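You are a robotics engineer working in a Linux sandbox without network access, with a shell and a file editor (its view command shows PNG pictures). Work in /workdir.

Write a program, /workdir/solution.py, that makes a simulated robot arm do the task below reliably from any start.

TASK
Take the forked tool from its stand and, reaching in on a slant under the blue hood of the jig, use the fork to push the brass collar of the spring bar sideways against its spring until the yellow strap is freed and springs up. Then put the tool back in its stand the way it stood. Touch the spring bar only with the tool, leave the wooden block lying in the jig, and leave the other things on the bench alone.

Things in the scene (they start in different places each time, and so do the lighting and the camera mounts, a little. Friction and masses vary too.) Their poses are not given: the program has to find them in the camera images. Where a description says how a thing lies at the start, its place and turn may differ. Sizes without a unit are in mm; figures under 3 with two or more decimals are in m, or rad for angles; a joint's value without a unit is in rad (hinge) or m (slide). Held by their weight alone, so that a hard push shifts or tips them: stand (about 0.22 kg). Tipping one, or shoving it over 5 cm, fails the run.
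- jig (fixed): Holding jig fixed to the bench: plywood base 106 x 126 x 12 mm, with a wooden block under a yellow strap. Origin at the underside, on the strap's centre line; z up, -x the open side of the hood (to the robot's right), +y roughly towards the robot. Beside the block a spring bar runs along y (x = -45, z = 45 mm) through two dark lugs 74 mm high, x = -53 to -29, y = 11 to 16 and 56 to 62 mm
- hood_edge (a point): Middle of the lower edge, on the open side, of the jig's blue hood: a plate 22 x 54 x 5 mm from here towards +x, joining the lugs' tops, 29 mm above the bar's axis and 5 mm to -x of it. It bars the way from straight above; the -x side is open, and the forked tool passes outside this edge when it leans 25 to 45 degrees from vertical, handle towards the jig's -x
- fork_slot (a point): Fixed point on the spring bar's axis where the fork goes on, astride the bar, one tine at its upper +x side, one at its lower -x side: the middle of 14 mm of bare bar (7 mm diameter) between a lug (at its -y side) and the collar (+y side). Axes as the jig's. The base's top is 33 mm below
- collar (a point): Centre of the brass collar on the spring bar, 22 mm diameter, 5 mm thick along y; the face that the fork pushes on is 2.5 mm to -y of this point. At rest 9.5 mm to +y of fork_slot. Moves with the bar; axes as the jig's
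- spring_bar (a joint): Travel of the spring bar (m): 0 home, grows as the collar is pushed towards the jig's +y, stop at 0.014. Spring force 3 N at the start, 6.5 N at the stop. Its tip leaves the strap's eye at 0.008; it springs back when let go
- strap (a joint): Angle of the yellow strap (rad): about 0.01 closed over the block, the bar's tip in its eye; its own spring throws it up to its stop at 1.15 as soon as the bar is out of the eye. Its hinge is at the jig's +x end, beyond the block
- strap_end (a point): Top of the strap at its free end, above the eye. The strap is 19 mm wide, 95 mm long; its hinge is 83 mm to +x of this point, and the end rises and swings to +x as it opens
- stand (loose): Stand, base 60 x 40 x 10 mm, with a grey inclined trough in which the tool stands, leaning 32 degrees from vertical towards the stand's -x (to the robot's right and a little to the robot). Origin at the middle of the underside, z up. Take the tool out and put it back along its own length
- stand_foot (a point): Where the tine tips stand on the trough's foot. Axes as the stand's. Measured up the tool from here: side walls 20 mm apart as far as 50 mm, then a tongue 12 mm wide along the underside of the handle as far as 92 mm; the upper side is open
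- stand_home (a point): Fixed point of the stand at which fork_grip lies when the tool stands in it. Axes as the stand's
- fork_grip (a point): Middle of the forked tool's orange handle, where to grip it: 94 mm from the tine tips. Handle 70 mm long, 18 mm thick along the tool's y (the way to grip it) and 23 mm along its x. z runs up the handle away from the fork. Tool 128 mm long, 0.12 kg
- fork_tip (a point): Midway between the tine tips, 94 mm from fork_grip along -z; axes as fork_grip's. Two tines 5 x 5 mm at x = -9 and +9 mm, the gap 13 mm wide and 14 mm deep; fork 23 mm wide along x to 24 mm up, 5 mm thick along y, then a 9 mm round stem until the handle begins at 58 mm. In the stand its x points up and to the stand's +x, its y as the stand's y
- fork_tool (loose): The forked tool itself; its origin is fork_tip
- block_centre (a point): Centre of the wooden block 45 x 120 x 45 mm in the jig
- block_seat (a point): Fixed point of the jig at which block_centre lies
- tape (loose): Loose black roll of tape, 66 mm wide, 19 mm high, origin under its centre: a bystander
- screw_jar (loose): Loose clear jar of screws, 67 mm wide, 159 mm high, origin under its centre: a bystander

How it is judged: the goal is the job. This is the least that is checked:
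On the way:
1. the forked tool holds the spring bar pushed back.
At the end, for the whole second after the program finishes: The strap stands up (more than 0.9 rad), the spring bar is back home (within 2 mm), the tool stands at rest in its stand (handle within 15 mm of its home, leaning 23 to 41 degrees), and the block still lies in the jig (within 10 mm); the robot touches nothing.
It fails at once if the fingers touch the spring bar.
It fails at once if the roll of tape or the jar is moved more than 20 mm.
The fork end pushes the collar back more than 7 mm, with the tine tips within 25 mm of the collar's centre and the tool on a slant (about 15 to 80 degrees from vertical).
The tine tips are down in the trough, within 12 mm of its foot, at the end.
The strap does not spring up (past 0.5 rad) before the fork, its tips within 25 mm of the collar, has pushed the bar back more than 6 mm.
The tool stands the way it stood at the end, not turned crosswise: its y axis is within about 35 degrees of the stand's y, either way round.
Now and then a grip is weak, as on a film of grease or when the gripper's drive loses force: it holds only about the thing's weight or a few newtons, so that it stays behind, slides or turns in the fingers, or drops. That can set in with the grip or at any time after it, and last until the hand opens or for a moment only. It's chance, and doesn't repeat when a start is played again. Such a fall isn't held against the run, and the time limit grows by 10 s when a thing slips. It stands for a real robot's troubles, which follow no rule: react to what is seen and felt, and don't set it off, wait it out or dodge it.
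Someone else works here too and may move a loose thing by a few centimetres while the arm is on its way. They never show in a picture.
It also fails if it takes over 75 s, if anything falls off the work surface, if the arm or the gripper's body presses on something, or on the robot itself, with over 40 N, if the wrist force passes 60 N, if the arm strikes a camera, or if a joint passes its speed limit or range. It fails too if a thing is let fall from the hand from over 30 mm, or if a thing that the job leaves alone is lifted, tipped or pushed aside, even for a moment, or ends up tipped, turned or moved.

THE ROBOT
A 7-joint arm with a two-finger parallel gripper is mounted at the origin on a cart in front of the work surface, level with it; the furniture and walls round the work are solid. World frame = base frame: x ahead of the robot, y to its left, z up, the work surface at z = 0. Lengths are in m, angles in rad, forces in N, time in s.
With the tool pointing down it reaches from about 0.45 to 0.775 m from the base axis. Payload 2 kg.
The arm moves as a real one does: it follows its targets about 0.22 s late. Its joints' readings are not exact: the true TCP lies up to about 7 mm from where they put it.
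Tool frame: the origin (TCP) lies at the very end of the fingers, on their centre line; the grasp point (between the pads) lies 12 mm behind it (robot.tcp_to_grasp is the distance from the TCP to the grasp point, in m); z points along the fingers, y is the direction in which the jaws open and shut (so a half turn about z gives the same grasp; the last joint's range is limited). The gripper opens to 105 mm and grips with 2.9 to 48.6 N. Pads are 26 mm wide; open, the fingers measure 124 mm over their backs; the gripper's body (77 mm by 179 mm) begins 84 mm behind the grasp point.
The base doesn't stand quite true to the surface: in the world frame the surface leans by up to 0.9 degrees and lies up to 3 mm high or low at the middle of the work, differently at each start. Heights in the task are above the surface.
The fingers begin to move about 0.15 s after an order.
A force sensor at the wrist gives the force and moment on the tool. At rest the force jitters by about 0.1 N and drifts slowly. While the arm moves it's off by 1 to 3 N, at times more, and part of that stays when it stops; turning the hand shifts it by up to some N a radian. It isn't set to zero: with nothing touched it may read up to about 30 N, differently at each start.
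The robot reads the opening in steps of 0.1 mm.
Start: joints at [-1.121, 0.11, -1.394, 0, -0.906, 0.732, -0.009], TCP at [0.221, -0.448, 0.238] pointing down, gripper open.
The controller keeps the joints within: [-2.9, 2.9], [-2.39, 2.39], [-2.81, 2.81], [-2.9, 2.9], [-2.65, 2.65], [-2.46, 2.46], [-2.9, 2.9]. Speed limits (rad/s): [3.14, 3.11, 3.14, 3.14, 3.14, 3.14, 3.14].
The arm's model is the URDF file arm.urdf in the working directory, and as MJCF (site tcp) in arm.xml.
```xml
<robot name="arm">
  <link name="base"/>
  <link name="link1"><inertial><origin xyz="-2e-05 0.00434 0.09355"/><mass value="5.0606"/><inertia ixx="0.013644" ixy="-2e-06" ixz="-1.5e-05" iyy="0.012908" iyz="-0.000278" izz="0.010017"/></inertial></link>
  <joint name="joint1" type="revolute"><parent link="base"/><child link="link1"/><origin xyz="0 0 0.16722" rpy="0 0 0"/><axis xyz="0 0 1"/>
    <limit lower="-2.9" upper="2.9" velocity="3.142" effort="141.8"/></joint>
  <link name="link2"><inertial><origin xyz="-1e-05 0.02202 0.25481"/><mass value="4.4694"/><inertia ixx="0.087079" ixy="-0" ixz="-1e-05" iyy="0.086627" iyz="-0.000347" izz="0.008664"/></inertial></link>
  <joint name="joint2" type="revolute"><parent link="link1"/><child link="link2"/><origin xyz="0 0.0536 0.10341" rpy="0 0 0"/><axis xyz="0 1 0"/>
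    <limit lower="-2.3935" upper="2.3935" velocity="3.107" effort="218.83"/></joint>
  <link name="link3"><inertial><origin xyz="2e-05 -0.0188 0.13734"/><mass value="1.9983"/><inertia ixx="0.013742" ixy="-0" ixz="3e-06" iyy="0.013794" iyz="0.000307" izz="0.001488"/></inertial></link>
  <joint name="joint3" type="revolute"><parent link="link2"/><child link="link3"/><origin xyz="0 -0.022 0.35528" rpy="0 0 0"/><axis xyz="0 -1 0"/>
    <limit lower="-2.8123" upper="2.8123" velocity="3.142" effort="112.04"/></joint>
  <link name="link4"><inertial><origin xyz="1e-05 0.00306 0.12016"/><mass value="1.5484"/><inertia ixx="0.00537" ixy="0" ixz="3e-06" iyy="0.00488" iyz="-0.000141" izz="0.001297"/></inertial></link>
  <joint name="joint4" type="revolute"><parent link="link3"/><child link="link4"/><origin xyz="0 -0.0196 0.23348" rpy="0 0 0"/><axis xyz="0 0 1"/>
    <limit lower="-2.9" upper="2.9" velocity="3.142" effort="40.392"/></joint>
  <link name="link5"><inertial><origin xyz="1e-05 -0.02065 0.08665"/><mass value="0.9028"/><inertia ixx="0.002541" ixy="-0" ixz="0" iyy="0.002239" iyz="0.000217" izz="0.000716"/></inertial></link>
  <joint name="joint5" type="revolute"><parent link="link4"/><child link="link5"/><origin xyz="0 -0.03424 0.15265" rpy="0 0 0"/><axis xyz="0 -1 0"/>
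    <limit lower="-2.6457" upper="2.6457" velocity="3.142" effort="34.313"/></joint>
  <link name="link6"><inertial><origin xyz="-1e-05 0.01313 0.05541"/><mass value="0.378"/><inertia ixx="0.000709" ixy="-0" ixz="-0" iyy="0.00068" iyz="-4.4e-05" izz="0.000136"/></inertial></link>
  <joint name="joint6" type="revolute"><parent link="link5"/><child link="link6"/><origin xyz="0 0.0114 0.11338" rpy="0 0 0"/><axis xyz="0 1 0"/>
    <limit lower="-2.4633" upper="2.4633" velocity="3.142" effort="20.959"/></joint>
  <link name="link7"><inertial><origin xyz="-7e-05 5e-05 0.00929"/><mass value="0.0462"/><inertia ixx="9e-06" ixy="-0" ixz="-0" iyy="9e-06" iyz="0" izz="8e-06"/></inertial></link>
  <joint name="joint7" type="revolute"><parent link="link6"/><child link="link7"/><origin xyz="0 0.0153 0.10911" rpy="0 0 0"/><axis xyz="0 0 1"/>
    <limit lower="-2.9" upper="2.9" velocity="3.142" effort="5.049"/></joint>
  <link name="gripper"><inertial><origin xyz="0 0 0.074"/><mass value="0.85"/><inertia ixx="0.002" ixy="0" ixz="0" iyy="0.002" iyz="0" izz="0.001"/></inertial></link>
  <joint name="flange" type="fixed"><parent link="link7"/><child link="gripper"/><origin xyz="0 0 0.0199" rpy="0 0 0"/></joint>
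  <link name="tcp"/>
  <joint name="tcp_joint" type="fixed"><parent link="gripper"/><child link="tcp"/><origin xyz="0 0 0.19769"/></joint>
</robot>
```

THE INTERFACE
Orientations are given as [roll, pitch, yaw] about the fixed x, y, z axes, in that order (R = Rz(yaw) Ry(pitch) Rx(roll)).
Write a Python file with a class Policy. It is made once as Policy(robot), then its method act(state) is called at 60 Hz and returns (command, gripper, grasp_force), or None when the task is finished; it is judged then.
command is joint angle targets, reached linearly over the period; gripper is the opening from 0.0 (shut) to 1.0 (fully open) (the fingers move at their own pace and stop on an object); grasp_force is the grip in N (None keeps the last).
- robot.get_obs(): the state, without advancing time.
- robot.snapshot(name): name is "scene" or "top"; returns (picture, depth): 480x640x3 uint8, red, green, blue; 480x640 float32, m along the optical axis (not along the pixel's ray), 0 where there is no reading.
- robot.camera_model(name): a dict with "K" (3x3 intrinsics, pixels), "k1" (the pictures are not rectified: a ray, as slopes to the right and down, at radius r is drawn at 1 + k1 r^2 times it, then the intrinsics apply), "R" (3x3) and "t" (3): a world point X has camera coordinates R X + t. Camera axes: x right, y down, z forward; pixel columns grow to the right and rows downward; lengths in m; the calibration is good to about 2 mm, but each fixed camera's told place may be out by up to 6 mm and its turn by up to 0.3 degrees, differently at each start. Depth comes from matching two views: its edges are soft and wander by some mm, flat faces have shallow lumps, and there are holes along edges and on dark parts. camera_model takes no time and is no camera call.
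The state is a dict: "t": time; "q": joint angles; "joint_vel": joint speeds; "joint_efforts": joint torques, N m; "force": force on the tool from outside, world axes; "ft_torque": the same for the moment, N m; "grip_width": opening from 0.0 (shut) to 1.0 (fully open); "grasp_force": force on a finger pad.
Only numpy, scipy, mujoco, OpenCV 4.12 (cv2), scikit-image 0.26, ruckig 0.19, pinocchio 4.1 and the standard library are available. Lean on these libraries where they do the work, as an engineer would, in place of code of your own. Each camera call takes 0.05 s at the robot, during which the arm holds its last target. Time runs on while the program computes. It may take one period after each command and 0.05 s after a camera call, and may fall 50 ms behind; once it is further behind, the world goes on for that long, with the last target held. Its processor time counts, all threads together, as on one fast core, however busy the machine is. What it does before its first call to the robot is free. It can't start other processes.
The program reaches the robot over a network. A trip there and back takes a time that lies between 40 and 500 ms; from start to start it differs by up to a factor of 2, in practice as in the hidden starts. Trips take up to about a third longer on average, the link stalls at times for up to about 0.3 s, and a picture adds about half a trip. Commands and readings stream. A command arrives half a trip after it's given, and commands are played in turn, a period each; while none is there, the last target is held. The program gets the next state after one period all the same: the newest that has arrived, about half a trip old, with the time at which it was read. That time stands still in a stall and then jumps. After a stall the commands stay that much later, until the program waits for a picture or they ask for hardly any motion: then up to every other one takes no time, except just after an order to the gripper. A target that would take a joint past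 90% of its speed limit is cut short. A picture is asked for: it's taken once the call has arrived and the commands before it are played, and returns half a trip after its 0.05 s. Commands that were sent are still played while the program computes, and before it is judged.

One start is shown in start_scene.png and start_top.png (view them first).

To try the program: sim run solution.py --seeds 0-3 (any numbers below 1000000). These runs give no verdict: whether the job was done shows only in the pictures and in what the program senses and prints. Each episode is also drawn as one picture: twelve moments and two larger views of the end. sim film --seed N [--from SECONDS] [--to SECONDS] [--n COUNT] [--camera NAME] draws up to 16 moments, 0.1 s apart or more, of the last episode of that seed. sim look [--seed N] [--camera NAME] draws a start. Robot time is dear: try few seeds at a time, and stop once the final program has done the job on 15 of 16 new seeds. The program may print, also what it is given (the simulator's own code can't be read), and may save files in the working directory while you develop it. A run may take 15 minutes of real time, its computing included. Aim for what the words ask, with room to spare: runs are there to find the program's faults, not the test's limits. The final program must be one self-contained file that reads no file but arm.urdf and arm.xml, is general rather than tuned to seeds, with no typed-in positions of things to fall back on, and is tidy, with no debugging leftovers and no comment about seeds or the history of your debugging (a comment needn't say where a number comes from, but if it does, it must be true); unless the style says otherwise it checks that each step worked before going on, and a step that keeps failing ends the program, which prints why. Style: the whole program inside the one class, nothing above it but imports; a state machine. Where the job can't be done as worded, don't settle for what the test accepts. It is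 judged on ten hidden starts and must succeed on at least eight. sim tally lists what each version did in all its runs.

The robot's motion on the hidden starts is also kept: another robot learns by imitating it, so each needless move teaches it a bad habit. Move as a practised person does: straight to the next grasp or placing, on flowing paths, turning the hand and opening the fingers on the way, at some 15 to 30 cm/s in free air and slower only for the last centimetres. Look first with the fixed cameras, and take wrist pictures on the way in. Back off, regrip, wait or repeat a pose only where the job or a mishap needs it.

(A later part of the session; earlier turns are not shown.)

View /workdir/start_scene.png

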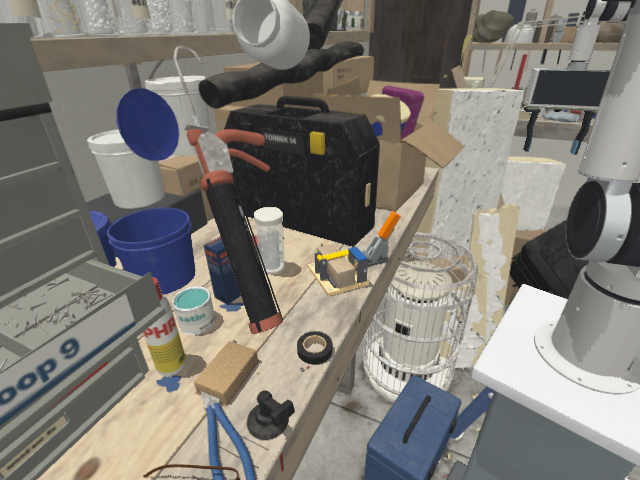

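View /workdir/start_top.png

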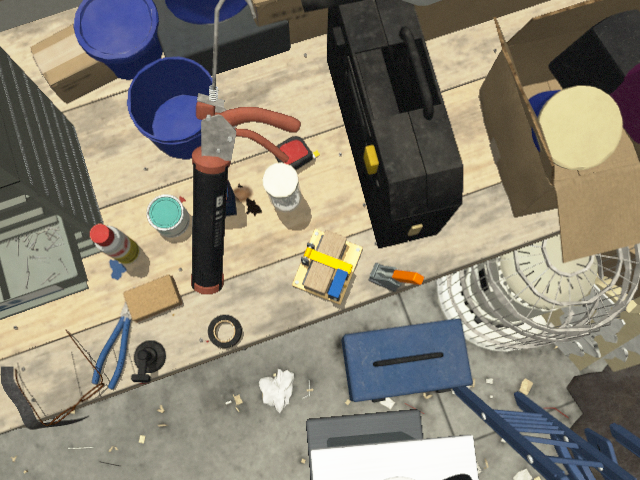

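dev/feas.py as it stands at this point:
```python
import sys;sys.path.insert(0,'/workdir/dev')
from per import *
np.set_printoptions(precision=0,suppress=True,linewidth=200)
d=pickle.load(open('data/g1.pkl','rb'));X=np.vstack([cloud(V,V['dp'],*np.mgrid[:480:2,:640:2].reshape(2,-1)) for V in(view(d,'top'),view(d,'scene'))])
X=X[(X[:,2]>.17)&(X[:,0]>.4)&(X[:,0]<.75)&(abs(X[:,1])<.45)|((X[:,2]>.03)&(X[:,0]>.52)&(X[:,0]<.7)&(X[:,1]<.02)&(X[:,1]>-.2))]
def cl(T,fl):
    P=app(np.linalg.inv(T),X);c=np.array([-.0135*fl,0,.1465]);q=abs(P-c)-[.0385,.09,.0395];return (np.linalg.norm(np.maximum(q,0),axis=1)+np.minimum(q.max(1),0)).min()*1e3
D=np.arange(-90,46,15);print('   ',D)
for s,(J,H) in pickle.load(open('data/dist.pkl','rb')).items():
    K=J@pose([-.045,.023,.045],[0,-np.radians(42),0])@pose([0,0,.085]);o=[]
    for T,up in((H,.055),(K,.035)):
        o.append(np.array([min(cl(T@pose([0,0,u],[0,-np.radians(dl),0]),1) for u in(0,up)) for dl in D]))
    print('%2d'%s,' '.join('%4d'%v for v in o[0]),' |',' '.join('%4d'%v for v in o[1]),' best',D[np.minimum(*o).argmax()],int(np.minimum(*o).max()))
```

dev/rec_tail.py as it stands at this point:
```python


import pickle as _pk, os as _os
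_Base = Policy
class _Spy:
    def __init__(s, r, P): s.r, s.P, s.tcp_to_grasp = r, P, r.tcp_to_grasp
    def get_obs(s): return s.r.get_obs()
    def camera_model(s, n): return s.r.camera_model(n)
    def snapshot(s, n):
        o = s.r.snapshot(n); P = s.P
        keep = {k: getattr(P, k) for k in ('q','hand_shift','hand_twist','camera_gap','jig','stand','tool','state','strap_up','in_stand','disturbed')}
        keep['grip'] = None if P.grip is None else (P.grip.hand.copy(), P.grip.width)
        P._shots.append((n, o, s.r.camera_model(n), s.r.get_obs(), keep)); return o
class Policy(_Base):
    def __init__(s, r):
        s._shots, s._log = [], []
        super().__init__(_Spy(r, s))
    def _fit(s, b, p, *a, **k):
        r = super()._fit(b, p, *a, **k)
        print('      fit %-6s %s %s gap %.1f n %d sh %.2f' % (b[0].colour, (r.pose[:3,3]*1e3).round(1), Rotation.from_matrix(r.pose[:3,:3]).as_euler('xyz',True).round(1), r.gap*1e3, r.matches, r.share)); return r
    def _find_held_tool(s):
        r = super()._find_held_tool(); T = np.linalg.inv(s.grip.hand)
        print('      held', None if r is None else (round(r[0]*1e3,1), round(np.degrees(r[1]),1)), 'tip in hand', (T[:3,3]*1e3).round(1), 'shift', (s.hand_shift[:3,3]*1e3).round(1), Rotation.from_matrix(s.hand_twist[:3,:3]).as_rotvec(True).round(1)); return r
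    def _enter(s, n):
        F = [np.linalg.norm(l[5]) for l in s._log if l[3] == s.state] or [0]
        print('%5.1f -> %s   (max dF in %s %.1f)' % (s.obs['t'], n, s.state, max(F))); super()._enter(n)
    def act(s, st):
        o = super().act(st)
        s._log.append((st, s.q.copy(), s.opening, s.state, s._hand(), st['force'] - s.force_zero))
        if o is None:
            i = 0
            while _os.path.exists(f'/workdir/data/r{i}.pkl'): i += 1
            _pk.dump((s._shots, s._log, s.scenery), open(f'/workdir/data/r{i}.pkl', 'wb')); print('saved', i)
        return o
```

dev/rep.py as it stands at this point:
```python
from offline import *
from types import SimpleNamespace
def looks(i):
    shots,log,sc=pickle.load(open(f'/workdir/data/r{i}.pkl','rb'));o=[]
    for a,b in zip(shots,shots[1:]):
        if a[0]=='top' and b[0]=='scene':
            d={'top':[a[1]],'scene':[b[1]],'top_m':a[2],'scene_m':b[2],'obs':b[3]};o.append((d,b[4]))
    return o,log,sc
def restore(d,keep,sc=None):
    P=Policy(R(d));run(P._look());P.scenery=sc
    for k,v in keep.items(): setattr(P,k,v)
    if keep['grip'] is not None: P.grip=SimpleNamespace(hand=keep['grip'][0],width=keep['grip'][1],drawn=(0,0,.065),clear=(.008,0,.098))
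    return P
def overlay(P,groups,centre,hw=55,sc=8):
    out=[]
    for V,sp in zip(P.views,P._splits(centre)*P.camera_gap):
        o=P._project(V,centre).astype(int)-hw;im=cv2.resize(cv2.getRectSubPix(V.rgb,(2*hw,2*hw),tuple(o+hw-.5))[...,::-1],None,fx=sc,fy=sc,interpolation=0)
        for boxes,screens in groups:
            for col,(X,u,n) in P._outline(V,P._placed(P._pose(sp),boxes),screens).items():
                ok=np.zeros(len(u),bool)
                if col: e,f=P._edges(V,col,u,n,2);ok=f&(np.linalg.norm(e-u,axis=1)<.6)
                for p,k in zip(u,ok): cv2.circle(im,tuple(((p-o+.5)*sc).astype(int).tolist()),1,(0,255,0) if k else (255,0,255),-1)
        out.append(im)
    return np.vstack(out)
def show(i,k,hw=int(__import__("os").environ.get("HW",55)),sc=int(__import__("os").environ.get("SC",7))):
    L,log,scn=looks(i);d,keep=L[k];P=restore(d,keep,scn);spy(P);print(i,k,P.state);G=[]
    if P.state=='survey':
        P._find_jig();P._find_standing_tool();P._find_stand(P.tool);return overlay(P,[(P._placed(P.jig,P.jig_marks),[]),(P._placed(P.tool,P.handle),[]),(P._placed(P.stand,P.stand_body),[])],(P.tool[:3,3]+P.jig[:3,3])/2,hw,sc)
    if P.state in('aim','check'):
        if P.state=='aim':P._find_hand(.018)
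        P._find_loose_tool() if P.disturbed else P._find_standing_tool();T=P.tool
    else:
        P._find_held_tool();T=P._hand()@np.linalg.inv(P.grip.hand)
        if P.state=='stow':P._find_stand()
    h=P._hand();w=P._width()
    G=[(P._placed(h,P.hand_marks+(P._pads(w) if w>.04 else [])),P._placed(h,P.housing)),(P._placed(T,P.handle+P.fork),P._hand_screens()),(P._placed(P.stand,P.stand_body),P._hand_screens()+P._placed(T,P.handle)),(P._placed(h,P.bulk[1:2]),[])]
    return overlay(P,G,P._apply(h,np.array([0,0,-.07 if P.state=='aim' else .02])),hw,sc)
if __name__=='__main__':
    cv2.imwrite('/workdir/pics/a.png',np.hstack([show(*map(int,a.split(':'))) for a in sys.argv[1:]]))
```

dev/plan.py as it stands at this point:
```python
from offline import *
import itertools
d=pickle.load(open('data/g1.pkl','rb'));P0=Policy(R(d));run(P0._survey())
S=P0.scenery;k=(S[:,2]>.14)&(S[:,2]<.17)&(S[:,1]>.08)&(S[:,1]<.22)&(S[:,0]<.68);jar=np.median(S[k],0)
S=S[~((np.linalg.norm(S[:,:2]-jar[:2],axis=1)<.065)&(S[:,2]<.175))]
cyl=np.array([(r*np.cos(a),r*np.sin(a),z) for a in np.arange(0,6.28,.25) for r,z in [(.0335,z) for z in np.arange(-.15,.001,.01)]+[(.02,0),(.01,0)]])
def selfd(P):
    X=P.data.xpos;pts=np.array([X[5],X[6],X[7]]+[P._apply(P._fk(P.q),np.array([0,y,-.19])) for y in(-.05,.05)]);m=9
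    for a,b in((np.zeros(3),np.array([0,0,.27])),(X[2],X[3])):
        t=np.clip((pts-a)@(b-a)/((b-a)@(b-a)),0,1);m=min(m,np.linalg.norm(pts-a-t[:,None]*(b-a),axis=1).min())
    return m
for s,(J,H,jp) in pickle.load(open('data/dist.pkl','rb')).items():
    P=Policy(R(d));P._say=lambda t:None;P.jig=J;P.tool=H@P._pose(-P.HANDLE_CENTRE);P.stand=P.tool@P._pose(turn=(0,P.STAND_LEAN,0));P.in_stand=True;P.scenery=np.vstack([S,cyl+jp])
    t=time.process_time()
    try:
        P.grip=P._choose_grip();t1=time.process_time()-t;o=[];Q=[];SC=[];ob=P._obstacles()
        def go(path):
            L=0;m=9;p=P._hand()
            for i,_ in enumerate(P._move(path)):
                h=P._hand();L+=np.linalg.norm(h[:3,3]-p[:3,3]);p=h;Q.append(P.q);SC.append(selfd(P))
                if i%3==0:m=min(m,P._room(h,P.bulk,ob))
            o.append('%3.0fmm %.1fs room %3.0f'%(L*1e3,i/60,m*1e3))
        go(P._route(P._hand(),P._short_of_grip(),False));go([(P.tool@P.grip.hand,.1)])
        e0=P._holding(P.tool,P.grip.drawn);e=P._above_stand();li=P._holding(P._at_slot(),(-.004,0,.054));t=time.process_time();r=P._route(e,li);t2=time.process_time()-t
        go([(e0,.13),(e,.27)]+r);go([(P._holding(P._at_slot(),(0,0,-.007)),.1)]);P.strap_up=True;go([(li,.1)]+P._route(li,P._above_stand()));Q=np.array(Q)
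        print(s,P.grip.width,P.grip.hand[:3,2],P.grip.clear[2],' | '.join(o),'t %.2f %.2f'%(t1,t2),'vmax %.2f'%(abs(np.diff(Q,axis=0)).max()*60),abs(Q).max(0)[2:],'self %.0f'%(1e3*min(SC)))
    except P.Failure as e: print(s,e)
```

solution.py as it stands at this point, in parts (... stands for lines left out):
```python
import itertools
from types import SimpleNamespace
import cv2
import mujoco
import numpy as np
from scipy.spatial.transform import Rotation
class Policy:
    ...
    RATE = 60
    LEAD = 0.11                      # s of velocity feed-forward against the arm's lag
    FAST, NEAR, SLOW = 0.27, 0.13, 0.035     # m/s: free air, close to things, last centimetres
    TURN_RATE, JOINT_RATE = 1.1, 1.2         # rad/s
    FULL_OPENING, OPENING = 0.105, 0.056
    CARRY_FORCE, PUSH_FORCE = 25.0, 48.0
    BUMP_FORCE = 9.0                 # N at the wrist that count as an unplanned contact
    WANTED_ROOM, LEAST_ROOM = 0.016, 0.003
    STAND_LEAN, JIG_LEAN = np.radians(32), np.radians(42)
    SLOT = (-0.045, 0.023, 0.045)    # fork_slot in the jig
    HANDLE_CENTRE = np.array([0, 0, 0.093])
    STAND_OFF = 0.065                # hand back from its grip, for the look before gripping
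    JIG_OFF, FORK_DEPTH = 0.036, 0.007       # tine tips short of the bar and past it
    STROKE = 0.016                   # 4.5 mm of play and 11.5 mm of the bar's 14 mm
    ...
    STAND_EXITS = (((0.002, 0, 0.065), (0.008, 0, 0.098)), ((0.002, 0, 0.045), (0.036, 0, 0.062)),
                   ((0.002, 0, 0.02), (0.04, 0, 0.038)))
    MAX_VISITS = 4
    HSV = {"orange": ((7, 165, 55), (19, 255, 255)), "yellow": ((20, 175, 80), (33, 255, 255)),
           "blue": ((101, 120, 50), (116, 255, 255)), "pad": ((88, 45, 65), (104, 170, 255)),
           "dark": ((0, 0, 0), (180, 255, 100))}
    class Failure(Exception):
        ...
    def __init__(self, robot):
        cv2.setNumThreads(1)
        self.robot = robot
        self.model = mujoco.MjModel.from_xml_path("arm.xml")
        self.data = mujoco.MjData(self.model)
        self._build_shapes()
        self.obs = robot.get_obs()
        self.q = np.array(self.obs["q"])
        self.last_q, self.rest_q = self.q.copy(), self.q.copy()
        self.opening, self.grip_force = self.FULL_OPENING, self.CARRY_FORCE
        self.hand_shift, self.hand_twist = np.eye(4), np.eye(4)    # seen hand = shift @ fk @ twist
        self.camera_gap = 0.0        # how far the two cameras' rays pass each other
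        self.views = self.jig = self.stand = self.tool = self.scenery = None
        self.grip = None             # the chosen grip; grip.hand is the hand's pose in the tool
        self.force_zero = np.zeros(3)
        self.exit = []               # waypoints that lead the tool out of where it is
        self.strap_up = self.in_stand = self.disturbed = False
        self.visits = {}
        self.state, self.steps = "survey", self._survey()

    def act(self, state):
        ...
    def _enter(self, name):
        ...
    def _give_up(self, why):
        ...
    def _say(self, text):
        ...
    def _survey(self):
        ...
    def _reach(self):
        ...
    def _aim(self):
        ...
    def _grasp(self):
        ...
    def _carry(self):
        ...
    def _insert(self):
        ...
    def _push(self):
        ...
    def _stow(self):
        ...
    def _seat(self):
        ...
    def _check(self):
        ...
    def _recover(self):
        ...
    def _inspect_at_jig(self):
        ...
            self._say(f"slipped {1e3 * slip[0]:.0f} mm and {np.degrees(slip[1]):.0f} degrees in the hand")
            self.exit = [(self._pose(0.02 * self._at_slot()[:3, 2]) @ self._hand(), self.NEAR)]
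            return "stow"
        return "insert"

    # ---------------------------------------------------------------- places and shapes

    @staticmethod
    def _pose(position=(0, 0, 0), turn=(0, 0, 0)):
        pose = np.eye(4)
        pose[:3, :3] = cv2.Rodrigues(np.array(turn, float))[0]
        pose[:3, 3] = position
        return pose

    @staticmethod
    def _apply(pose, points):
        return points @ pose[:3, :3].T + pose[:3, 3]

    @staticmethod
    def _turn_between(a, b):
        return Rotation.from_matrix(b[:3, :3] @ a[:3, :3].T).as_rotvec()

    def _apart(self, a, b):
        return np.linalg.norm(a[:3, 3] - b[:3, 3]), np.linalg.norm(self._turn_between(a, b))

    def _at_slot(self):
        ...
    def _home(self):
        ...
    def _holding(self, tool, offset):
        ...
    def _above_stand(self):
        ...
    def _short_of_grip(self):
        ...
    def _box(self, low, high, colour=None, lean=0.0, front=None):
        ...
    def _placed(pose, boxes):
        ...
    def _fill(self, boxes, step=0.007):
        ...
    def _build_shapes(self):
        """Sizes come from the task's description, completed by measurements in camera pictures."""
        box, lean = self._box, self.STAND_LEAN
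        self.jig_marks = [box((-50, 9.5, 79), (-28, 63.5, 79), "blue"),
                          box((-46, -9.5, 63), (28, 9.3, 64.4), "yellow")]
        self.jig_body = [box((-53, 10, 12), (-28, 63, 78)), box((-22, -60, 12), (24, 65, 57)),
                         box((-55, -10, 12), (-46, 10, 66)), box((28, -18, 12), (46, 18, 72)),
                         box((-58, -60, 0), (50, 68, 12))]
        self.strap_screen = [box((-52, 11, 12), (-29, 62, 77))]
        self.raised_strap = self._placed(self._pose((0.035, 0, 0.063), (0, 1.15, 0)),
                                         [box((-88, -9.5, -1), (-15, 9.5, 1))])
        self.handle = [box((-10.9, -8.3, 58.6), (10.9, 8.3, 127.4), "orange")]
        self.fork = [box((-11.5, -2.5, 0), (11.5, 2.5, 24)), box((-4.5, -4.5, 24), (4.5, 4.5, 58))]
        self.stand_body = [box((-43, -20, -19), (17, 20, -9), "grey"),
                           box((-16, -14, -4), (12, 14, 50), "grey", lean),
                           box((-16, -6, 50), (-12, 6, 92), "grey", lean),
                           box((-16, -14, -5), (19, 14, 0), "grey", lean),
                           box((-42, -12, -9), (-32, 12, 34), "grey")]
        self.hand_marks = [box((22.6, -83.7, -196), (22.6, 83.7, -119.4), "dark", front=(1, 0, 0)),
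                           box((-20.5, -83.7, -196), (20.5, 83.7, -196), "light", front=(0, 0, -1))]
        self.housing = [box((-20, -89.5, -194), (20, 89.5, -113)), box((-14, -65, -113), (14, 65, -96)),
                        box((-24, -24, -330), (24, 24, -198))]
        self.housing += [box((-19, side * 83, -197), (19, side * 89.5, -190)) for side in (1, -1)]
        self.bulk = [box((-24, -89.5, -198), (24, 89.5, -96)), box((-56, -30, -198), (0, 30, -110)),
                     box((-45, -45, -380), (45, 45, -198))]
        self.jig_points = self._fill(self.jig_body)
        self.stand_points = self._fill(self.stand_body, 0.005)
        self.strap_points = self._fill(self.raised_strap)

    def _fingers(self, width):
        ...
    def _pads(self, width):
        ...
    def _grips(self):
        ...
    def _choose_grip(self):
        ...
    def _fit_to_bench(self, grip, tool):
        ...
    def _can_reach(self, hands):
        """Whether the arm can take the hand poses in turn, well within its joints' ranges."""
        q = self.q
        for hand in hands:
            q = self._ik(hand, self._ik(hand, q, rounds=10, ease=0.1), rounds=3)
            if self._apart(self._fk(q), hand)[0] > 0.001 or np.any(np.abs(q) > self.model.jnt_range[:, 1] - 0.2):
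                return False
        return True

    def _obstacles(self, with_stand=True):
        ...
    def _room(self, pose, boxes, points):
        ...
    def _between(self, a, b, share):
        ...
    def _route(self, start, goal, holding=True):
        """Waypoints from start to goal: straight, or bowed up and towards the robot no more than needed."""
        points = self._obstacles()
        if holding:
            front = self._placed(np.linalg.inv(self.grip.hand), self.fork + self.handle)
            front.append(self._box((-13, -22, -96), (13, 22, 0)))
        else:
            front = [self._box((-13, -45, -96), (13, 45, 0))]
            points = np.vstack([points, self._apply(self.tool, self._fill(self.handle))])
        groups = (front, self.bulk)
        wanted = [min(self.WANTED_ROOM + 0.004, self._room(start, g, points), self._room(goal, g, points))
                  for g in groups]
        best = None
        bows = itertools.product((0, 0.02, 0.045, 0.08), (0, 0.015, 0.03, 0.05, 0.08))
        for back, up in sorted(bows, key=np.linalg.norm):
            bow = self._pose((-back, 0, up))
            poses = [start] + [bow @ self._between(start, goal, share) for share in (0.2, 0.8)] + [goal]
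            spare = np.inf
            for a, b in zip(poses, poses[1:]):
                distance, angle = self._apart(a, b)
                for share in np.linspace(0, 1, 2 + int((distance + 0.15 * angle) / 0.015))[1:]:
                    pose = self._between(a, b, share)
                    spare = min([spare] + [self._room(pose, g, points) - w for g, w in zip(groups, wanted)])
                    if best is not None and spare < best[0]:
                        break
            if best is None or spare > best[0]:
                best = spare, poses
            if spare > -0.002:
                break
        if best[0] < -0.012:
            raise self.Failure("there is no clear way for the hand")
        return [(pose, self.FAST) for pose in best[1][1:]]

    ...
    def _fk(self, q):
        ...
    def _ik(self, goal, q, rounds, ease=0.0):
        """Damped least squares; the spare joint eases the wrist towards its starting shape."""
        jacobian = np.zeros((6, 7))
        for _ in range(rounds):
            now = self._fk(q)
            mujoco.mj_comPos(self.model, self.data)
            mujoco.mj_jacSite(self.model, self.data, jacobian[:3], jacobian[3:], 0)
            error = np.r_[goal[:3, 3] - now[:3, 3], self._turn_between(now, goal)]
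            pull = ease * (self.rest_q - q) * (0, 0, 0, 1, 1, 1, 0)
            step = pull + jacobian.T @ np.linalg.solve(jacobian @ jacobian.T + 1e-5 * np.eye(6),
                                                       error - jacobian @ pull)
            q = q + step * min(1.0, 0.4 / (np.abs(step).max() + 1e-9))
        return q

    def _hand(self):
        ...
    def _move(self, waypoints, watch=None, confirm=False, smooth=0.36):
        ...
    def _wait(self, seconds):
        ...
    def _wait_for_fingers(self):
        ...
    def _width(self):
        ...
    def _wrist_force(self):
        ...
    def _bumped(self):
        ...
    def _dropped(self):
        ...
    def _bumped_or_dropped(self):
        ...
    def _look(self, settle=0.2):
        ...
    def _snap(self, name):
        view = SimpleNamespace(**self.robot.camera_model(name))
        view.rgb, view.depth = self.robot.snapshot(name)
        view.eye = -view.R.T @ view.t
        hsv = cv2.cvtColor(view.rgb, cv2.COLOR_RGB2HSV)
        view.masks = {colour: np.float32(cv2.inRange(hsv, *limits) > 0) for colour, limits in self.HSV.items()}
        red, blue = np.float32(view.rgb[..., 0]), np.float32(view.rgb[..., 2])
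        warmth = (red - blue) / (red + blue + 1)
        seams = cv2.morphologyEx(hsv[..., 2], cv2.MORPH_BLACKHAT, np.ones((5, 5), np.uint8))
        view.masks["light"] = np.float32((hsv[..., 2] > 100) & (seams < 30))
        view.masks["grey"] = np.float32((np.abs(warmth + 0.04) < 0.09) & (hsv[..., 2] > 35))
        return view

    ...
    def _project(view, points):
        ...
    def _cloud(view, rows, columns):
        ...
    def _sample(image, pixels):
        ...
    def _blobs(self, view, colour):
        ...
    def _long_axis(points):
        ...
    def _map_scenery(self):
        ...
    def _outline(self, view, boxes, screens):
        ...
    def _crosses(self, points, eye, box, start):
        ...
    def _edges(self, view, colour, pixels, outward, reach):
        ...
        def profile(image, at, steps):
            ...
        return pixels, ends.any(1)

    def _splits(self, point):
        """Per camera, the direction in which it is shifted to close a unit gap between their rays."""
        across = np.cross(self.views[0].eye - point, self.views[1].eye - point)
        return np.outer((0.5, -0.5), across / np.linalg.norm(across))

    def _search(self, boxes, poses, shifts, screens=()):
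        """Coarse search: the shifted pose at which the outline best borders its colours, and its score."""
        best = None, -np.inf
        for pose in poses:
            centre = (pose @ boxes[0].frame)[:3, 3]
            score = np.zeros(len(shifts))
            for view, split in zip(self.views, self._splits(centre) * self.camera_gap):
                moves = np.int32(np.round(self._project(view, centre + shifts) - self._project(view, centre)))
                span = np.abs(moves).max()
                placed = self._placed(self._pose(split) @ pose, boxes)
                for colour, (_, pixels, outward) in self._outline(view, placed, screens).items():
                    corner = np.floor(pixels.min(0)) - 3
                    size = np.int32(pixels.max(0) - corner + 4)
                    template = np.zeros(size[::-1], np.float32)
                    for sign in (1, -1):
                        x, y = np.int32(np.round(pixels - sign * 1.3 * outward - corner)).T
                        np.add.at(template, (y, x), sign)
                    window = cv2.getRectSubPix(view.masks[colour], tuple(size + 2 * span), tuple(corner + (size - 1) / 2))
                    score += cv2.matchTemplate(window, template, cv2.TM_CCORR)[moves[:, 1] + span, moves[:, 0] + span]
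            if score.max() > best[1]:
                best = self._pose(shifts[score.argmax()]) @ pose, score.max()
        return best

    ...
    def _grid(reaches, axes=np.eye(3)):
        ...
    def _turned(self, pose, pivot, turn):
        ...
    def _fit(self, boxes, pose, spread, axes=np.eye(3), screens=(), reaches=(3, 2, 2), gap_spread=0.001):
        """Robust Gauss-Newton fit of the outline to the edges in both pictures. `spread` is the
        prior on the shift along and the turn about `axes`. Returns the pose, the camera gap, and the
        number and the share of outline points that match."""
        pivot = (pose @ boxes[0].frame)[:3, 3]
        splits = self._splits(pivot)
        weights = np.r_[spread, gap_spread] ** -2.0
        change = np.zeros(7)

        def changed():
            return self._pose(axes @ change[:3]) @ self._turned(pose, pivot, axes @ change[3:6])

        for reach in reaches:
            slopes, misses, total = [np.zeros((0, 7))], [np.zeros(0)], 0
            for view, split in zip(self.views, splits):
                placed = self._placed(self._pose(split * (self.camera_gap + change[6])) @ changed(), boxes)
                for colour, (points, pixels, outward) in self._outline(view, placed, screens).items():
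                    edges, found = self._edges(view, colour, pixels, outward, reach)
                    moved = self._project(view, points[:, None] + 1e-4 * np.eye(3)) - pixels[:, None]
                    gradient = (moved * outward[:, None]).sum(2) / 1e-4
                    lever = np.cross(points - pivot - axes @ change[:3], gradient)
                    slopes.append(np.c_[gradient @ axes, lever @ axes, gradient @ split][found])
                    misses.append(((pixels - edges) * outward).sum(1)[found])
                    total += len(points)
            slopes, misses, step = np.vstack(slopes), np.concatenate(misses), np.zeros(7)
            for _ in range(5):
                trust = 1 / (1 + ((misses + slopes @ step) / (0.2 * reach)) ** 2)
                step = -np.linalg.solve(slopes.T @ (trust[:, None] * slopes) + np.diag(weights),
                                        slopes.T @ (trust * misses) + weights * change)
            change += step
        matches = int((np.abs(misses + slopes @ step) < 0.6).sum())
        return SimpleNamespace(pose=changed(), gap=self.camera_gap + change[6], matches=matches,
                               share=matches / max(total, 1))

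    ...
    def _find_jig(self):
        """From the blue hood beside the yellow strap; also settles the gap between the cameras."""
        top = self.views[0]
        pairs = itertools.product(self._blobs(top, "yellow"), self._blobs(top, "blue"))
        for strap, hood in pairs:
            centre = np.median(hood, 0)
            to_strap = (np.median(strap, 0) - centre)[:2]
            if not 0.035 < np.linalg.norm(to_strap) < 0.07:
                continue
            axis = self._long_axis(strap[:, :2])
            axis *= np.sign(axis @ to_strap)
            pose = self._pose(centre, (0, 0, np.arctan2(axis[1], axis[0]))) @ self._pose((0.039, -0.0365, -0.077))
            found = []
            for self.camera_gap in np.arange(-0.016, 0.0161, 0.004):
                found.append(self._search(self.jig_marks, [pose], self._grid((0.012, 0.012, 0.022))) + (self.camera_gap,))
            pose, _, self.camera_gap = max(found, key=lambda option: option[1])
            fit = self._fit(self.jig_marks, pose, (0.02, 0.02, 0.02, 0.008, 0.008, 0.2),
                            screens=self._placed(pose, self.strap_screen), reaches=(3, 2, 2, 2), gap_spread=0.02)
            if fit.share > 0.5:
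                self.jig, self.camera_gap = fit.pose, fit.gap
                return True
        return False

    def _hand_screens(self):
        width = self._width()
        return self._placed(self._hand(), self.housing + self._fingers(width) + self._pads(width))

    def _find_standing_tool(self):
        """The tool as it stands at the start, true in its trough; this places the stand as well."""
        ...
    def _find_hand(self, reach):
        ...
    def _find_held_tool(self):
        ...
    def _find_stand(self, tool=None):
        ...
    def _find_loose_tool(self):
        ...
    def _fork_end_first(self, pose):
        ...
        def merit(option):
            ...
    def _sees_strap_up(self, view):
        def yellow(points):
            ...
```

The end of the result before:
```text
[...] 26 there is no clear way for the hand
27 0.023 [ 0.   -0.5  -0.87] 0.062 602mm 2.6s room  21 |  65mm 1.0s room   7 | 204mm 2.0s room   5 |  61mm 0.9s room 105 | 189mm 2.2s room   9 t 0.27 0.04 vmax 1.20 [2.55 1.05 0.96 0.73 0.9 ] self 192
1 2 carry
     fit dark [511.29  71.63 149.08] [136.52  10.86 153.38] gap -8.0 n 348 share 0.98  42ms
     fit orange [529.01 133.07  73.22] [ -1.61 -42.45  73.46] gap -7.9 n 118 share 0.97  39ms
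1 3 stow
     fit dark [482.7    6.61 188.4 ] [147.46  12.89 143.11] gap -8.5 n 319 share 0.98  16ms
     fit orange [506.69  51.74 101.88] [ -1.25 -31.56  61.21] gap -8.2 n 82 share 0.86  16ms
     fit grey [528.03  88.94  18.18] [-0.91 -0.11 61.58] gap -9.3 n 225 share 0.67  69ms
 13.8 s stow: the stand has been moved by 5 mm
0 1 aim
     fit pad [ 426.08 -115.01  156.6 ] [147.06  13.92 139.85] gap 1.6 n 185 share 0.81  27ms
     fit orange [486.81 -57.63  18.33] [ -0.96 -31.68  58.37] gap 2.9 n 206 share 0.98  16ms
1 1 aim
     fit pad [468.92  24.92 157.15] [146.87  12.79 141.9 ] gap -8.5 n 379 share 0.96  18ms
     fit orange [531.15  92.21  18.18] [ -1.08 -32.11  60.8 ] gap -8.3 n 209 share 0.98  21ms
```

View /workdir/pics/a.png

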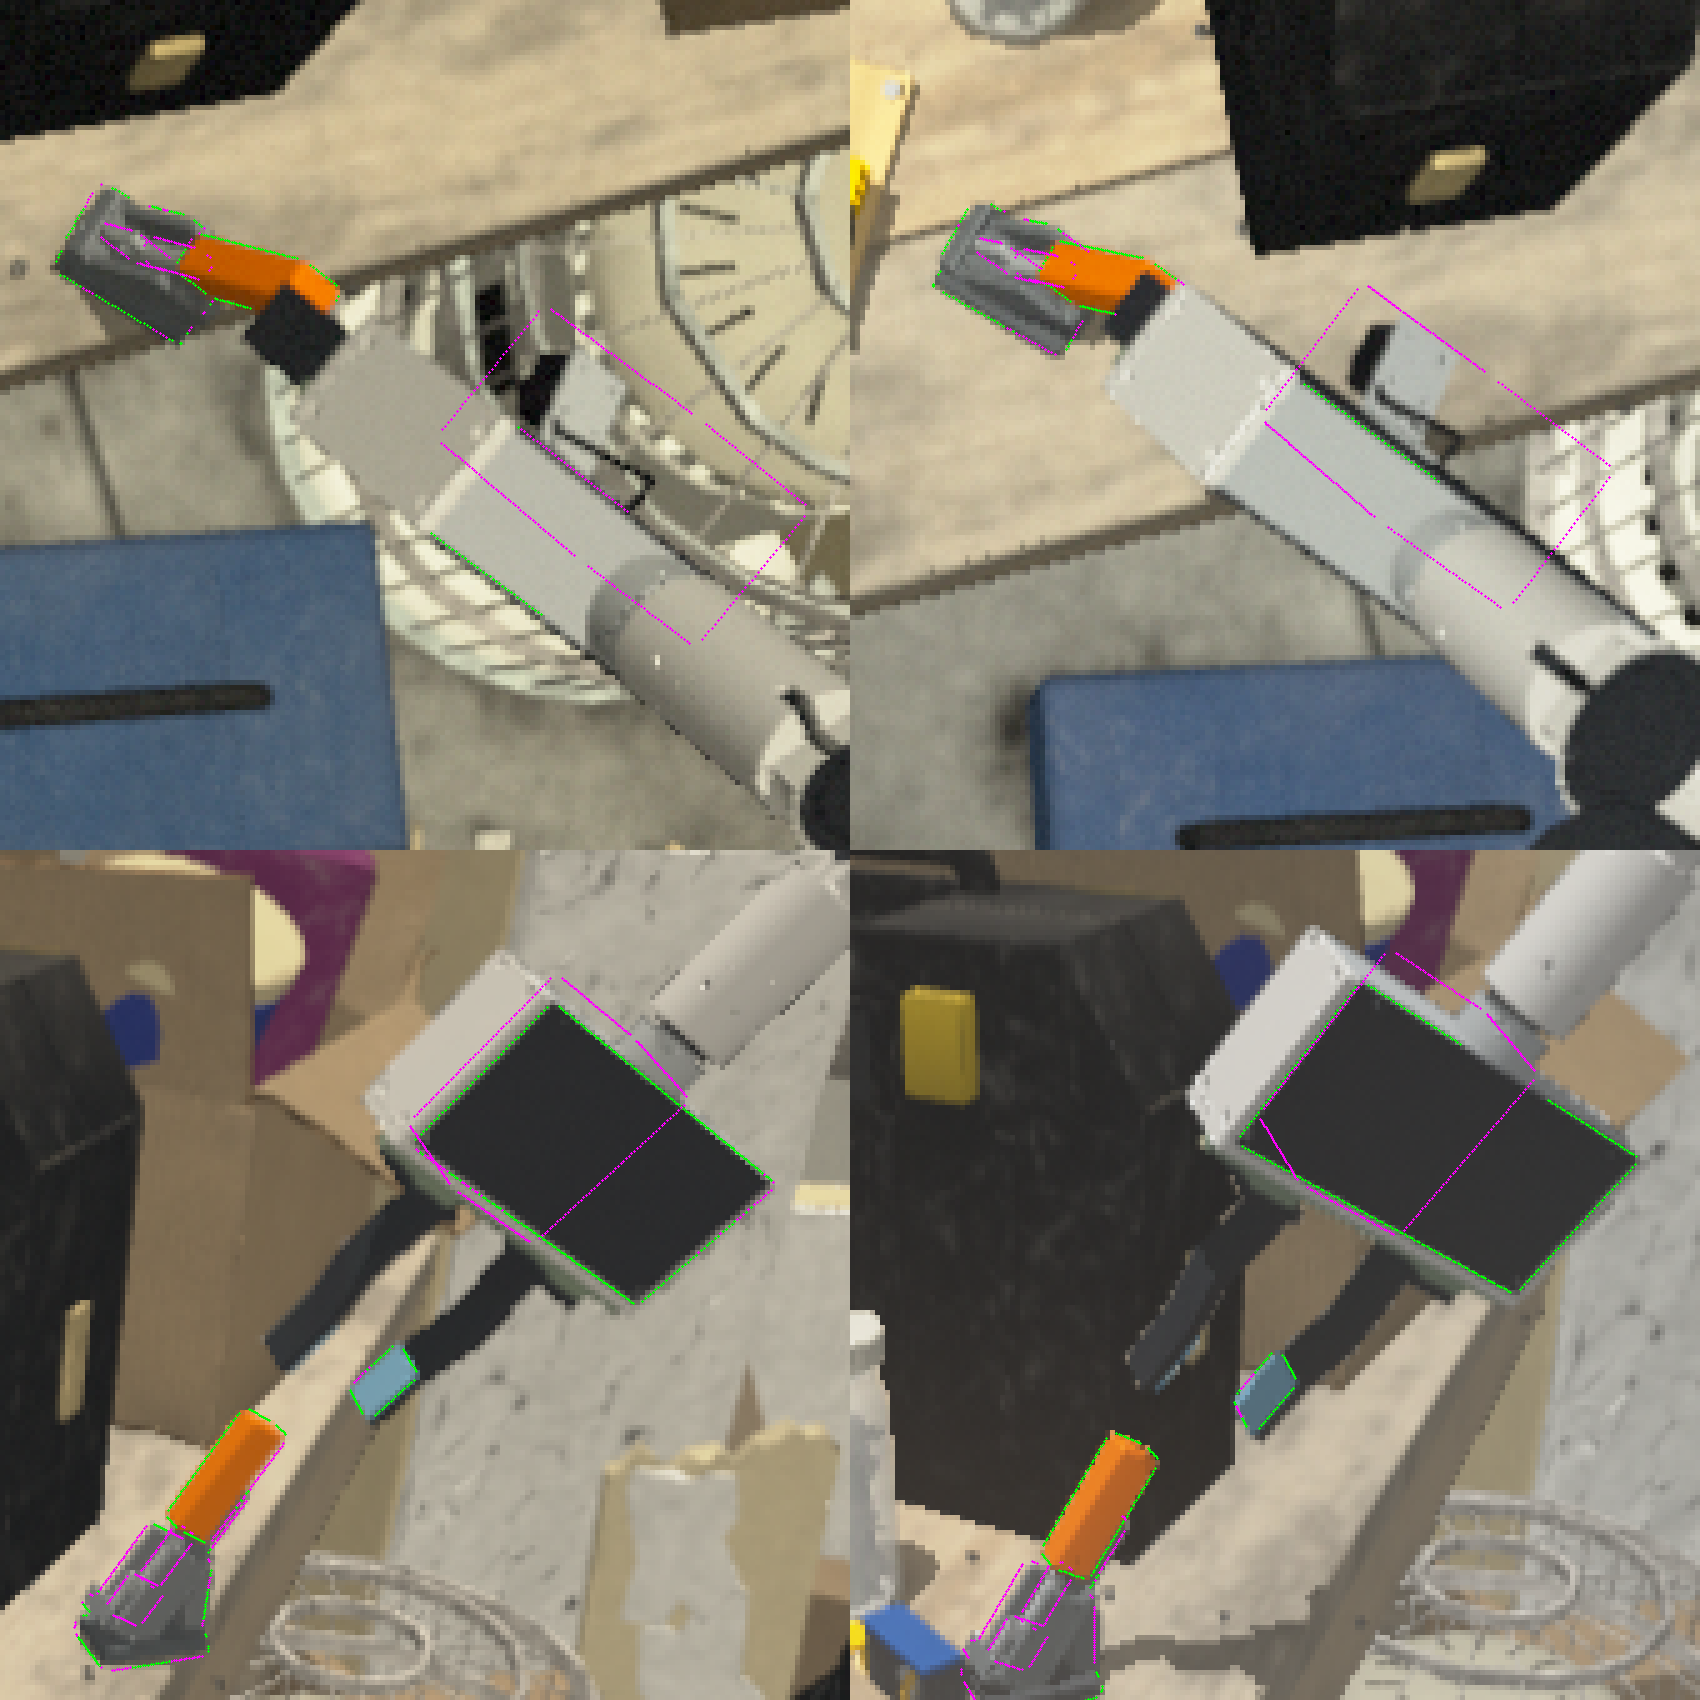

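```bash
cd /workdir; cat > dev/ed.py <<'E'
s=open('/workdir/solution.py').read()
def rep(a,b):
    global s
    assert s.count(a)>=1,a
    s=s.replace(a,b)
def between(a,b,new):
    global s
    i=s.index(a);j=s.index(b,i);s=s[:i]+new+s[j:]
def save(): open('/workdir/solution.py','w').write(s)
E
cat > /tmp/e.py <<'E'
import sys;sys.path.insert(0,'/workdir/dev')
from ed import *
rep("        self.camera_gap = 0.0        # how far the two cameras' rays pass each other\n",'        self.camera_shifts = {"top": np.zeros(3), "scene": np.zeros(3)}    # make their rays meet\n')
rep("        view = SimpleNamespace(**self.robot.camera_model(name))\n","        view = SimpleNamespace(name=name, **self.robot.camera_model(name))\n")
rep("        view.eye = -view.R.T @ view.t\n","        self._shift_camera(view, self.camera_shifts[name])\n")
rep('''    @staticmethod
    def _project(''','''    @staticmethod
    def _shift_camera(view, shift):
        view.t = view.t + view.R @ shift
        view.eye = -view.R.T @ view.t

    @staticmethod
    def _project(''')
rep("def _search(self, boxes, poses, shifts, screens=()):","def _search(self, boxes, poses, shifts, screens=(), gap=0.0):")
rep("self._splits(centre) * self.camera_gap","self._splits(centre) * gap")
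rep("split * (self.camera_gap + change[6])","split * change[6]")
rep("gap=self.camera_gap + change[6]","gap=change[6]")
between("            found = []\n","    def _hand_screens",'''            shifts = self._grid((0.012, 0.012, 0.022))
            pose, _, gap = max((self._search(self.jig_marks, [pose], shifts, gap=gap) + (gap,)
                                for gap in np.linspace(-0.016, 0.016, 9)), key=lambda option: option[1])
            self._close_camera_gap(gap, centre)
            fit = self._fit(self.jig_marks, pose, (0.02, 0.02, 0.02, 0.008, 0.008, 0.2),
                            screens=self._placed(pose, self.strap_screen), reaches=(3, 2, 2, 2), gap_spread=0.02)
            if fit.share > 0.5:
                self._close_camera_gap(fit.gap, centre)
                self.jig = fit.pose
                return True
            self._close_camera_gap(-gap, centre)
        return False

    def _close_camera_gap(self, gap, point):
        for view, shift in zip(self.views, gap * self._splits(point)):
            self._shift_camera(view, shift)
            self.camera_shifts[view.name] = self.camera_shifts[view.name] + shift

''')
rep("box((-56, -30, -198), (0, 30, -110))","box((-55, -25, -160), (0, 25, -96))")
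save()
s=open('/workdir/dev/rec_tail.py').read().replace("'camera_gap',","").replace("        keep['grip']","        keep['camera_shifts'] = dict(P.camera_shifts)\n        keep['grip']");open('/workdir/dev/rec_tail.py','w').write(s)
s=open('/workdir/dev/rep.py').read().replace("P._splits(centre)*P.camera_gap","np.zeros((2,3))").replace("P=Policy(R(d));run(P._look());P.scenery=sc","P=Policy(R(d));P.scenery=sc").replace("    return P\n","""    if 'camera_gap' in keep:
        run(P._look());P._close_camera_gap(keep['camera_gap'],np.array([.5,.15,.07]))
    run(P._look())
    return P
""").replace(",(P._placed(h,P.bulk[1:2]),[])","");open('/workdir/dev/rep.py','w').write(s)
E
python3 /tmp/e.py; python3 dev/rep.py 0:1 1:1 1:2 1:3; cat > dev/dbg.py <<'E'
exec(open('/workdir/dev/plan.py').read().split("for s,(J")[0])
D=pickle.load(open('data/dist.pkl','rb'))
for s in (12,27,26):
    J,H,jp=D[s];P=Policy(R(d));P.jig=J;P.tool=H@P._pose(-P.HANDLE_CENTRE);P.stand=P.tool@P._pose(turn=(0,P.STAND_LEAN,0));P.in_stand=True;P.scenery=np.vstack([S,cyl+jp]);ob=P._obstacles()
    for h,w in P._grips():
      for f in (0,np.pi):
        hh=h@P._pose(turn=(0,0,f));hs=[P.tool@hh@P._pose((0,0,-.065)),P.tool@hh]+[P._at_slot()@P._pose((0,0,u))@hh for u in(-.007,.054)]+[P._home()@P._pose(c)@hh for _,c in P.STAND_EXITS]
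        if P._can_reach(hs) or s==12:print(s,w,hh[:3,2],f>0,np.array([1e3*P._room(x,P.bulk,ob) for x in hs]).round(),round(1e3*P._room(hs[1],P._fingers(.056),P._obstacles(False))),P._can_reach(hs))
E
python3 dev/dbg.py
```

```text
0 1 aim
     fit pad [ 426.01 -114.04  156.58] [147.07  13.9  140.35] gap 0.2 n 253 share 0.83  32ms
     fit orange [486.74 -57.5   18.37] [ -0.97 -31.67  58.41] gap 1.2 n 206 share 0.98  15ms
1 1 aim
     fit pad [469.13  24.59 157.01] [146.87  12.74 141.99] gap -0.3 n 369 share 0.89  18ms
     fit orange [531.33  91.99  18.07] [ -1.01 -32.1   60.54] gap 0.2 n 202 share 1.00  23ms
1 2 carry
     fit dark [511.91  70.34 148.42] [136.5   10.55 153.33] gap -0.0 n 350 share 0.90  16ms
     fit orange [529.24 132.96  73.23] [ -1.55 -42.53  73.16] gap 0.5 n 119 share 0.95  15ms
1 3 stow
     fit dark [483.     5.56 188.11] [147.45  12.69 143.  ] gap -0.2 n 323 share 0.91  17ms
     fit orange [507.07  51.39 101.92] [ -1.37 -31.6   60.98] gap 0.2 n 84 share 0.99  14ms
     fit grey [528.11  88.92  18.18] [-0.91 -0.11 61.56] gap -0.9 n 221 share 0.67  46ms
 13.8 s stow: the stand has been moved by 4 mm
12 0.018 [ 0. -0. -1.] False [-24. -25.  53.  53. -24. -24. -24.] -2 True
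12 0.018 [ 0. -0. -1.] True [-24. -25.  53.  53. -24. -24. -24.] -2 True
12 0.018 [ 0.26 -0.   -0.97] False [-22. -24.  54.  56. -24. -24. -23.] -4 True
12 0.018 [ 0.26 -0.   -0.97] True [-22. -24.  54.  56. -24. -24. -23.] -4 True
12 0.018 [-0.26 -0.   -0.97] False [-24. -29.  53.  53. -24. -24. -23.] 6 True
12 0.018 [-0.26 -0.   -0.97] True [-23. -29.  53.  53. -24. -24. -23.] 6 True
12 0.018 [ 0.5  -0.   -0.87] False [-23. -24.  54.  60. -23. -23. -24.] -6 True
12 0.018 [ 0.5  -0.   -0.87] True [-23. -24.  54.  60. -23. -23. -24.] -6 True
12 0.023 [ 0.   -0.26 -0.97] False [ -7. -23. 113. 112.  -7. -19. -15.] 4 True
12 0.023 [ 0.   -0.26 -0.97] True [ 14.   1. 143. 141.   5.  -2.  -1.] 4 False
12 0.023 [ 0.   -0.5  -0.87] False [ 25.  -2. 139. 137.  11.  -4.   1.] 13 False
12 0.023 [ 0.   -0.5  -0.87] True [ 51.  22. 131. 164.  23.  19.  20.] 13 False
12 0.023 [ 0. -0. -1.] False [-23. -24.  87.  87. -22. -23. -25.] -5 True
12 0.023 [ 0. -0. -1.] True [-23. -24. 101. 118. -12. -23. -23.] -5 False
12 0.023 [ 0.   -0.71 -0.71] False [ 64.  22. 125. 163.  30.  19.  20.] 19 False
12 0.023 [ 0.   -0.71 -0.71] True [ 87.  43. 114. 169.  41.  40.  42.] 19 False
12 0.023 [ 0.   -0.82 -0.57] False [ 89.  39. 114. 172.  41.  35.  37.] 19 False
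12 0.023 [ 0.   -0.82 -0.57] True [ 96.  55. 100. 153.  53.  54.  56.] 19 False
12 0.018 [ 0.71 -0.   -0.71] False [-19. -23.  53.  63. -22. -24. -24.] -4 True
12 0.018 [ 0.71 -0.   -0.71] True [-19. -23.  53.  63. -22. -24. -24.] -4 False
12 0.018 [-0.71 -0.   -0.71] False [  9.   4.  82.  58. -24.  -3.   7.] 25 True
12 0.018 [-0.71 -0.   -0.71] True [  9.   4.  82.  58. -24.  -3.   7.] 25 True
27 0.018 [ 0. -0. -1.] False [-23. -24.  14.  14. -23. -24. -23.] -3 True
27 0.018 [ 0. -0. -1.] True [-23. -24.  14.  14. -23. -24. -23.] -3 True
27 0.018 [ 0.26 -0.   -0.97] False [-20. -23.  15.  21. -21. -23. -24.] -5 True
27 0.018 [ 0.26 -0.   -0.97] True [-20. -23.  15.  21. -21. -23. -24.] -5 True
27 0.018 [-0.26 -0.   -0.97] False [-24. -27.  14.  14. -24. -24. -24.] -2 True
27 0.018 [-0.26 -0.   -0.97] True [-24. -27.  14.  14. -24. -24. -24.] -2 True
27 0.018 [ 0.5  -0.   -0.87] False [-11. -23.  15.  25. -20. -22. -24.] -6 True
27 0.018 [ 0.5  -0.   -0.87] True [-11. -23.  15.  25. -20. -22. -24.] -6 True
27 0.023 [ 0.   -0.26 -0.97] False [ -2. -20.  73.  74.   0. -18. -16.] 6 True
27 0.023 [ 0.   -0.5  -0.87] False [ 30.   2. 100. 100.  20.   1.   1.] 13 True
27 0.023 [ 0. -0. -1.] False [-23. -21.  48.  50. -15. -19. -23.] -4 True
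27 0.018 [ 0.71 -0.   -0.71] False [ -4. -21.  15.  28. -13. -24. -24.] -4 True
27 0.018 [ 0.71 -0.   -0.71] True [ -4. -21.  15.  28. -13. -24. -24.] -4 True
27 0.018 [-0.71 -0.   -0.71] False [-11. -13.  55.  20. -24. -20. -10.] 11 True
27 0.018 [-0.71 -0.   -0.71] True [-11. -13.  55.  20. -24. -20. -10.] 11 True
26 0.018 [ 0. -0. -1.] False [93. 65.  3. 24. 87. 61. 47.] 47 True
26 0.018 [ 0. -0. -1.] True [92. 64.  3. 24. 87. 61. 47.] 47 True
26 0.018 [ 0.26 -0.   -0.97] False [82. 82. 16. 34. 66. 82. 69.] 47 True
26 0.018 [ 0.26 -0.   -0.97] True [82. 82. 16. 34. 66. 82. 69.] 47 True
26 0.018 [-0.26 -0.   -0.97] False [55. 42. -2. 14. 85. 41. 25.] 48 True
26 0.018 [-0.26 -0.   -0.97] True [55. 42. -2. 14. 81. 41. 25.] 48 True
26 0.018 [ 0.5  -0.   -0.87] False [75. 76. -2. 44. 82. 86. 84.] 46 True
26 0.018 [ 0.5  -0.   -0.87] True [75. 76. 22. 44. 82. 86. 84.] 46 True
26 0.023 [ 0.   -0.26 -0.97] False [86. 63. 59. 83. 76. 72. 54.] 49 True
26 0.023 [ 0.   -0.5  -0.87] False [118.  74.  69. 106. 109.  82.  65.] 49 True
26 0.023 [ 0. -0. -1.] False [77. 46. 40. 58. 81. 56. 38.] 49 True
26 0.018 [ 0.71 -0.   -0.71] False [77. 77. -3. 33. 76. 75. 75.] 48 True
26 0.018 [ 0.71 -0.   -0.71] True [77. 77.  5. 52. 76. 75. 75.] 48 True
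26 0.018 [-0.71 -0.   -0.71] False [-13. -12. -20.  -5.  40.  -0. -14.] 30 True
26 0.018 [-0.71 -0.   -0.71] True [-13. -12. -20.  -5.  40.  -0. -14.] 30 True
```

```bash
cd /workdir; cat > /tmp/e.py <<'E'
import sys;sys.path.insert(0,'/workdir/dev')
from ed import *
rep('''"""Damped least squares; the spare joint eases the wrist towards its starting shape."""''','''"""Damped least squares. The spare joint eases the wrist towards its starting shape and
        keeps the elbow from folding up."""''')
rep('''(0, 0, 0, 1, 1, 1, 0)
''','''(0, 0, 0, 1, 1, 1, 0)
            pull[2] = 12 * ease * (np.clip(q[2], -2.25, 2.25) - q[2])
''')
rep('''np.any(np.abs(q) > self.model.jnt_range[:, 1] - 0.2):
                return False
''','''np.any(np.abs(q) > self.model.jnt_range[:, 1] - 0.15):
                return False
            shoulder, elbow, wrist = self.data.xpos[2], self.data.xpos[3], self.data.xpos[5:8]
            column = np.vstack([np.linspace((0, 0, 0), shoulder, 8), np.linspace(shoulder, elbow, 10)])
            if np.linalg.norm(wrist[:, None] - column, axis=2).min() < 0.17:
                return False
''')
rep("well within its joints' ranges.","within its joints' ranges and clear of itself.")
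rep('''front=(1, 0, 0)),
''','''front=(1, 0, 0)),
                           box((-22.6, -83.7, -196), (-22.6, 83.7, -119.4), "dark", front=(-1, 0, 0)),
''')
rep("box((-24, -24, -330), (24, 24, -198))]","box((-24, -24, -330), (24, 24, -198)), box((-52, -22, -160), (-20, 22, -100))]")
save()
E
python3 /tmp/e.py; cp solution.py /tmp/s.py; sed -i 's/^            if spare > -0.002:/            print(back,up,spare,wanted)\n&/' solution.py; OMP_NUM_THREADS=1 python3 dev/plan.py > /tmp/o; cp /tmp/s.py solution.py; grep -E '^(5|12|14|27) ' /tmp/o; grep -B24 '^26 ' /tmp/o
```

```text
5 0.023 [ 0.   -0.5  -0.87] 0.098 548mm 2.4s room  13 |  65mm 1.0s room 100 | 199mm 1.8s room  24 |  61mm 0.9s room  23 | 172mm 1.8s room  24 t 0.16 0.04 vmax 1.20 [2.51 1.15 0.96 0.73 0.7 ] self 219
12 no grip on the tool keeps the hand clear of the things around
14 0.023 [ 0.   -0.5  -0.87] 0.098 557mm 2.4s room  21 |  65mm 1.0s room  35 | 159mm 1.8s room  33 |  61mm 0.9s room  54 | 133mm 1.7s room  52 t 0.15 0.03 vmax 1.20 [2.4  1.11 0.92 0.73 0.73] self 244
27 no grip on the tool keeps the hand clear of the things around
0 0.015 -1.5053392233538299e-05 [0.02, 0.02]
0 0 0.003713316023804609 [np.float64(0.010404326023342382), 0.02]
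0 0 3.469446951953614e-18 [np.float64(0.010404326023342382), 0.02]
24 0.023 [ 0.   -0.26 -0.97] 0.098 532mm 2.3s room  20 |  65mm 1.0s room  78 | 153mm 1.3s room  54 |  61mm 0.9s room  53 | 136mm 1.3s room  53 t 0.08 0.02 vmax 1.20 [2.34 0.92 0.95 0.73 0.41] self 272
0 0 2.7755575615628914e-17 [np.float64(0.019599999999999992), 0.02]
0 0 0.0039016360278392188 [np.float64(0.010404326023342392), 0.02]
0 0 0.0 [np.float64(0.010404326023342392), 0.02]
25 0.018 [ 0. -0. -1.] 0.098 408mm 1.8s room  70 |  65mm 1.0s room  44 | 222mm 1.5s room  44 |  61mm 0.9s room  28 | 202mm 1.5s room  28 t 0.03 0.04 vmax 0.93 [2.02 0.72 0.95 0.75 1.24] self 328
0 0 -0.026947279129221267 [np.float64(0.018624751513599713), 0.02]
0 0.015 -0.027751770042983123 [np.float64(0.018624751513599713), 0.02]
0.02 0 -0.019909453843613225 [np.float64(0.018624751513599713), 0.02]
0.02 0.015 -0.023054806595766312 [np.float64(0.018624751513599713), 0.02]
0 0.03 -0.02255152209731046 [np.float64(0.018624751513599713), 0.02]
0.02 0.03 -0.02065490482233055 [np.float64(0.018624751513599713), 0.02]
0.045 0 -0.015365047479060864 [np.float64(0.018624751513599713), 0.02]
0.045 0.015 -0.016068052659434628 [np.float64(0.018624751513599713), 0.02]
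0 0.05 -0.015617858169746934 [np.float64(0.018624751513599713), 0.02]
0.02 0.05 -0.020775351472026988 [np.float64(0.018624751513599713), 0.02]
0.045 0.03 -0.0157169389757698 [np.float64(0.018624751513599713), 0.02]
0.045 0.05 -0.016706859795363408 [np.float64(0.018624751513599713), 0.02]
0 0.08 -0.018565820348926804 [np.float64(0.018624751513599713), 0.02]
0.08 0 -0.00032678463092408044 [np.float64(0.018624751513599713), 0.02]
0 0 0.002260260128196424 [np.float64(0.010404326023342398), 0.02]
0 0 -1.214306433183765e-17 [np.float64(0.010404326023342398), 0.02]
26 0.018 [ 0.5  -0.   -0.87] 0.098 449mm 2.6s room  20 |  65mm 1.0s room  75 | 178mm 1.4s room  46 |  61mm 0.9s room  22 | 158mm 1.4s room  22 t 0.17 0.02 vmax 1.20 [2.13 1.04 0.97 0.83 2.51] self 262
```

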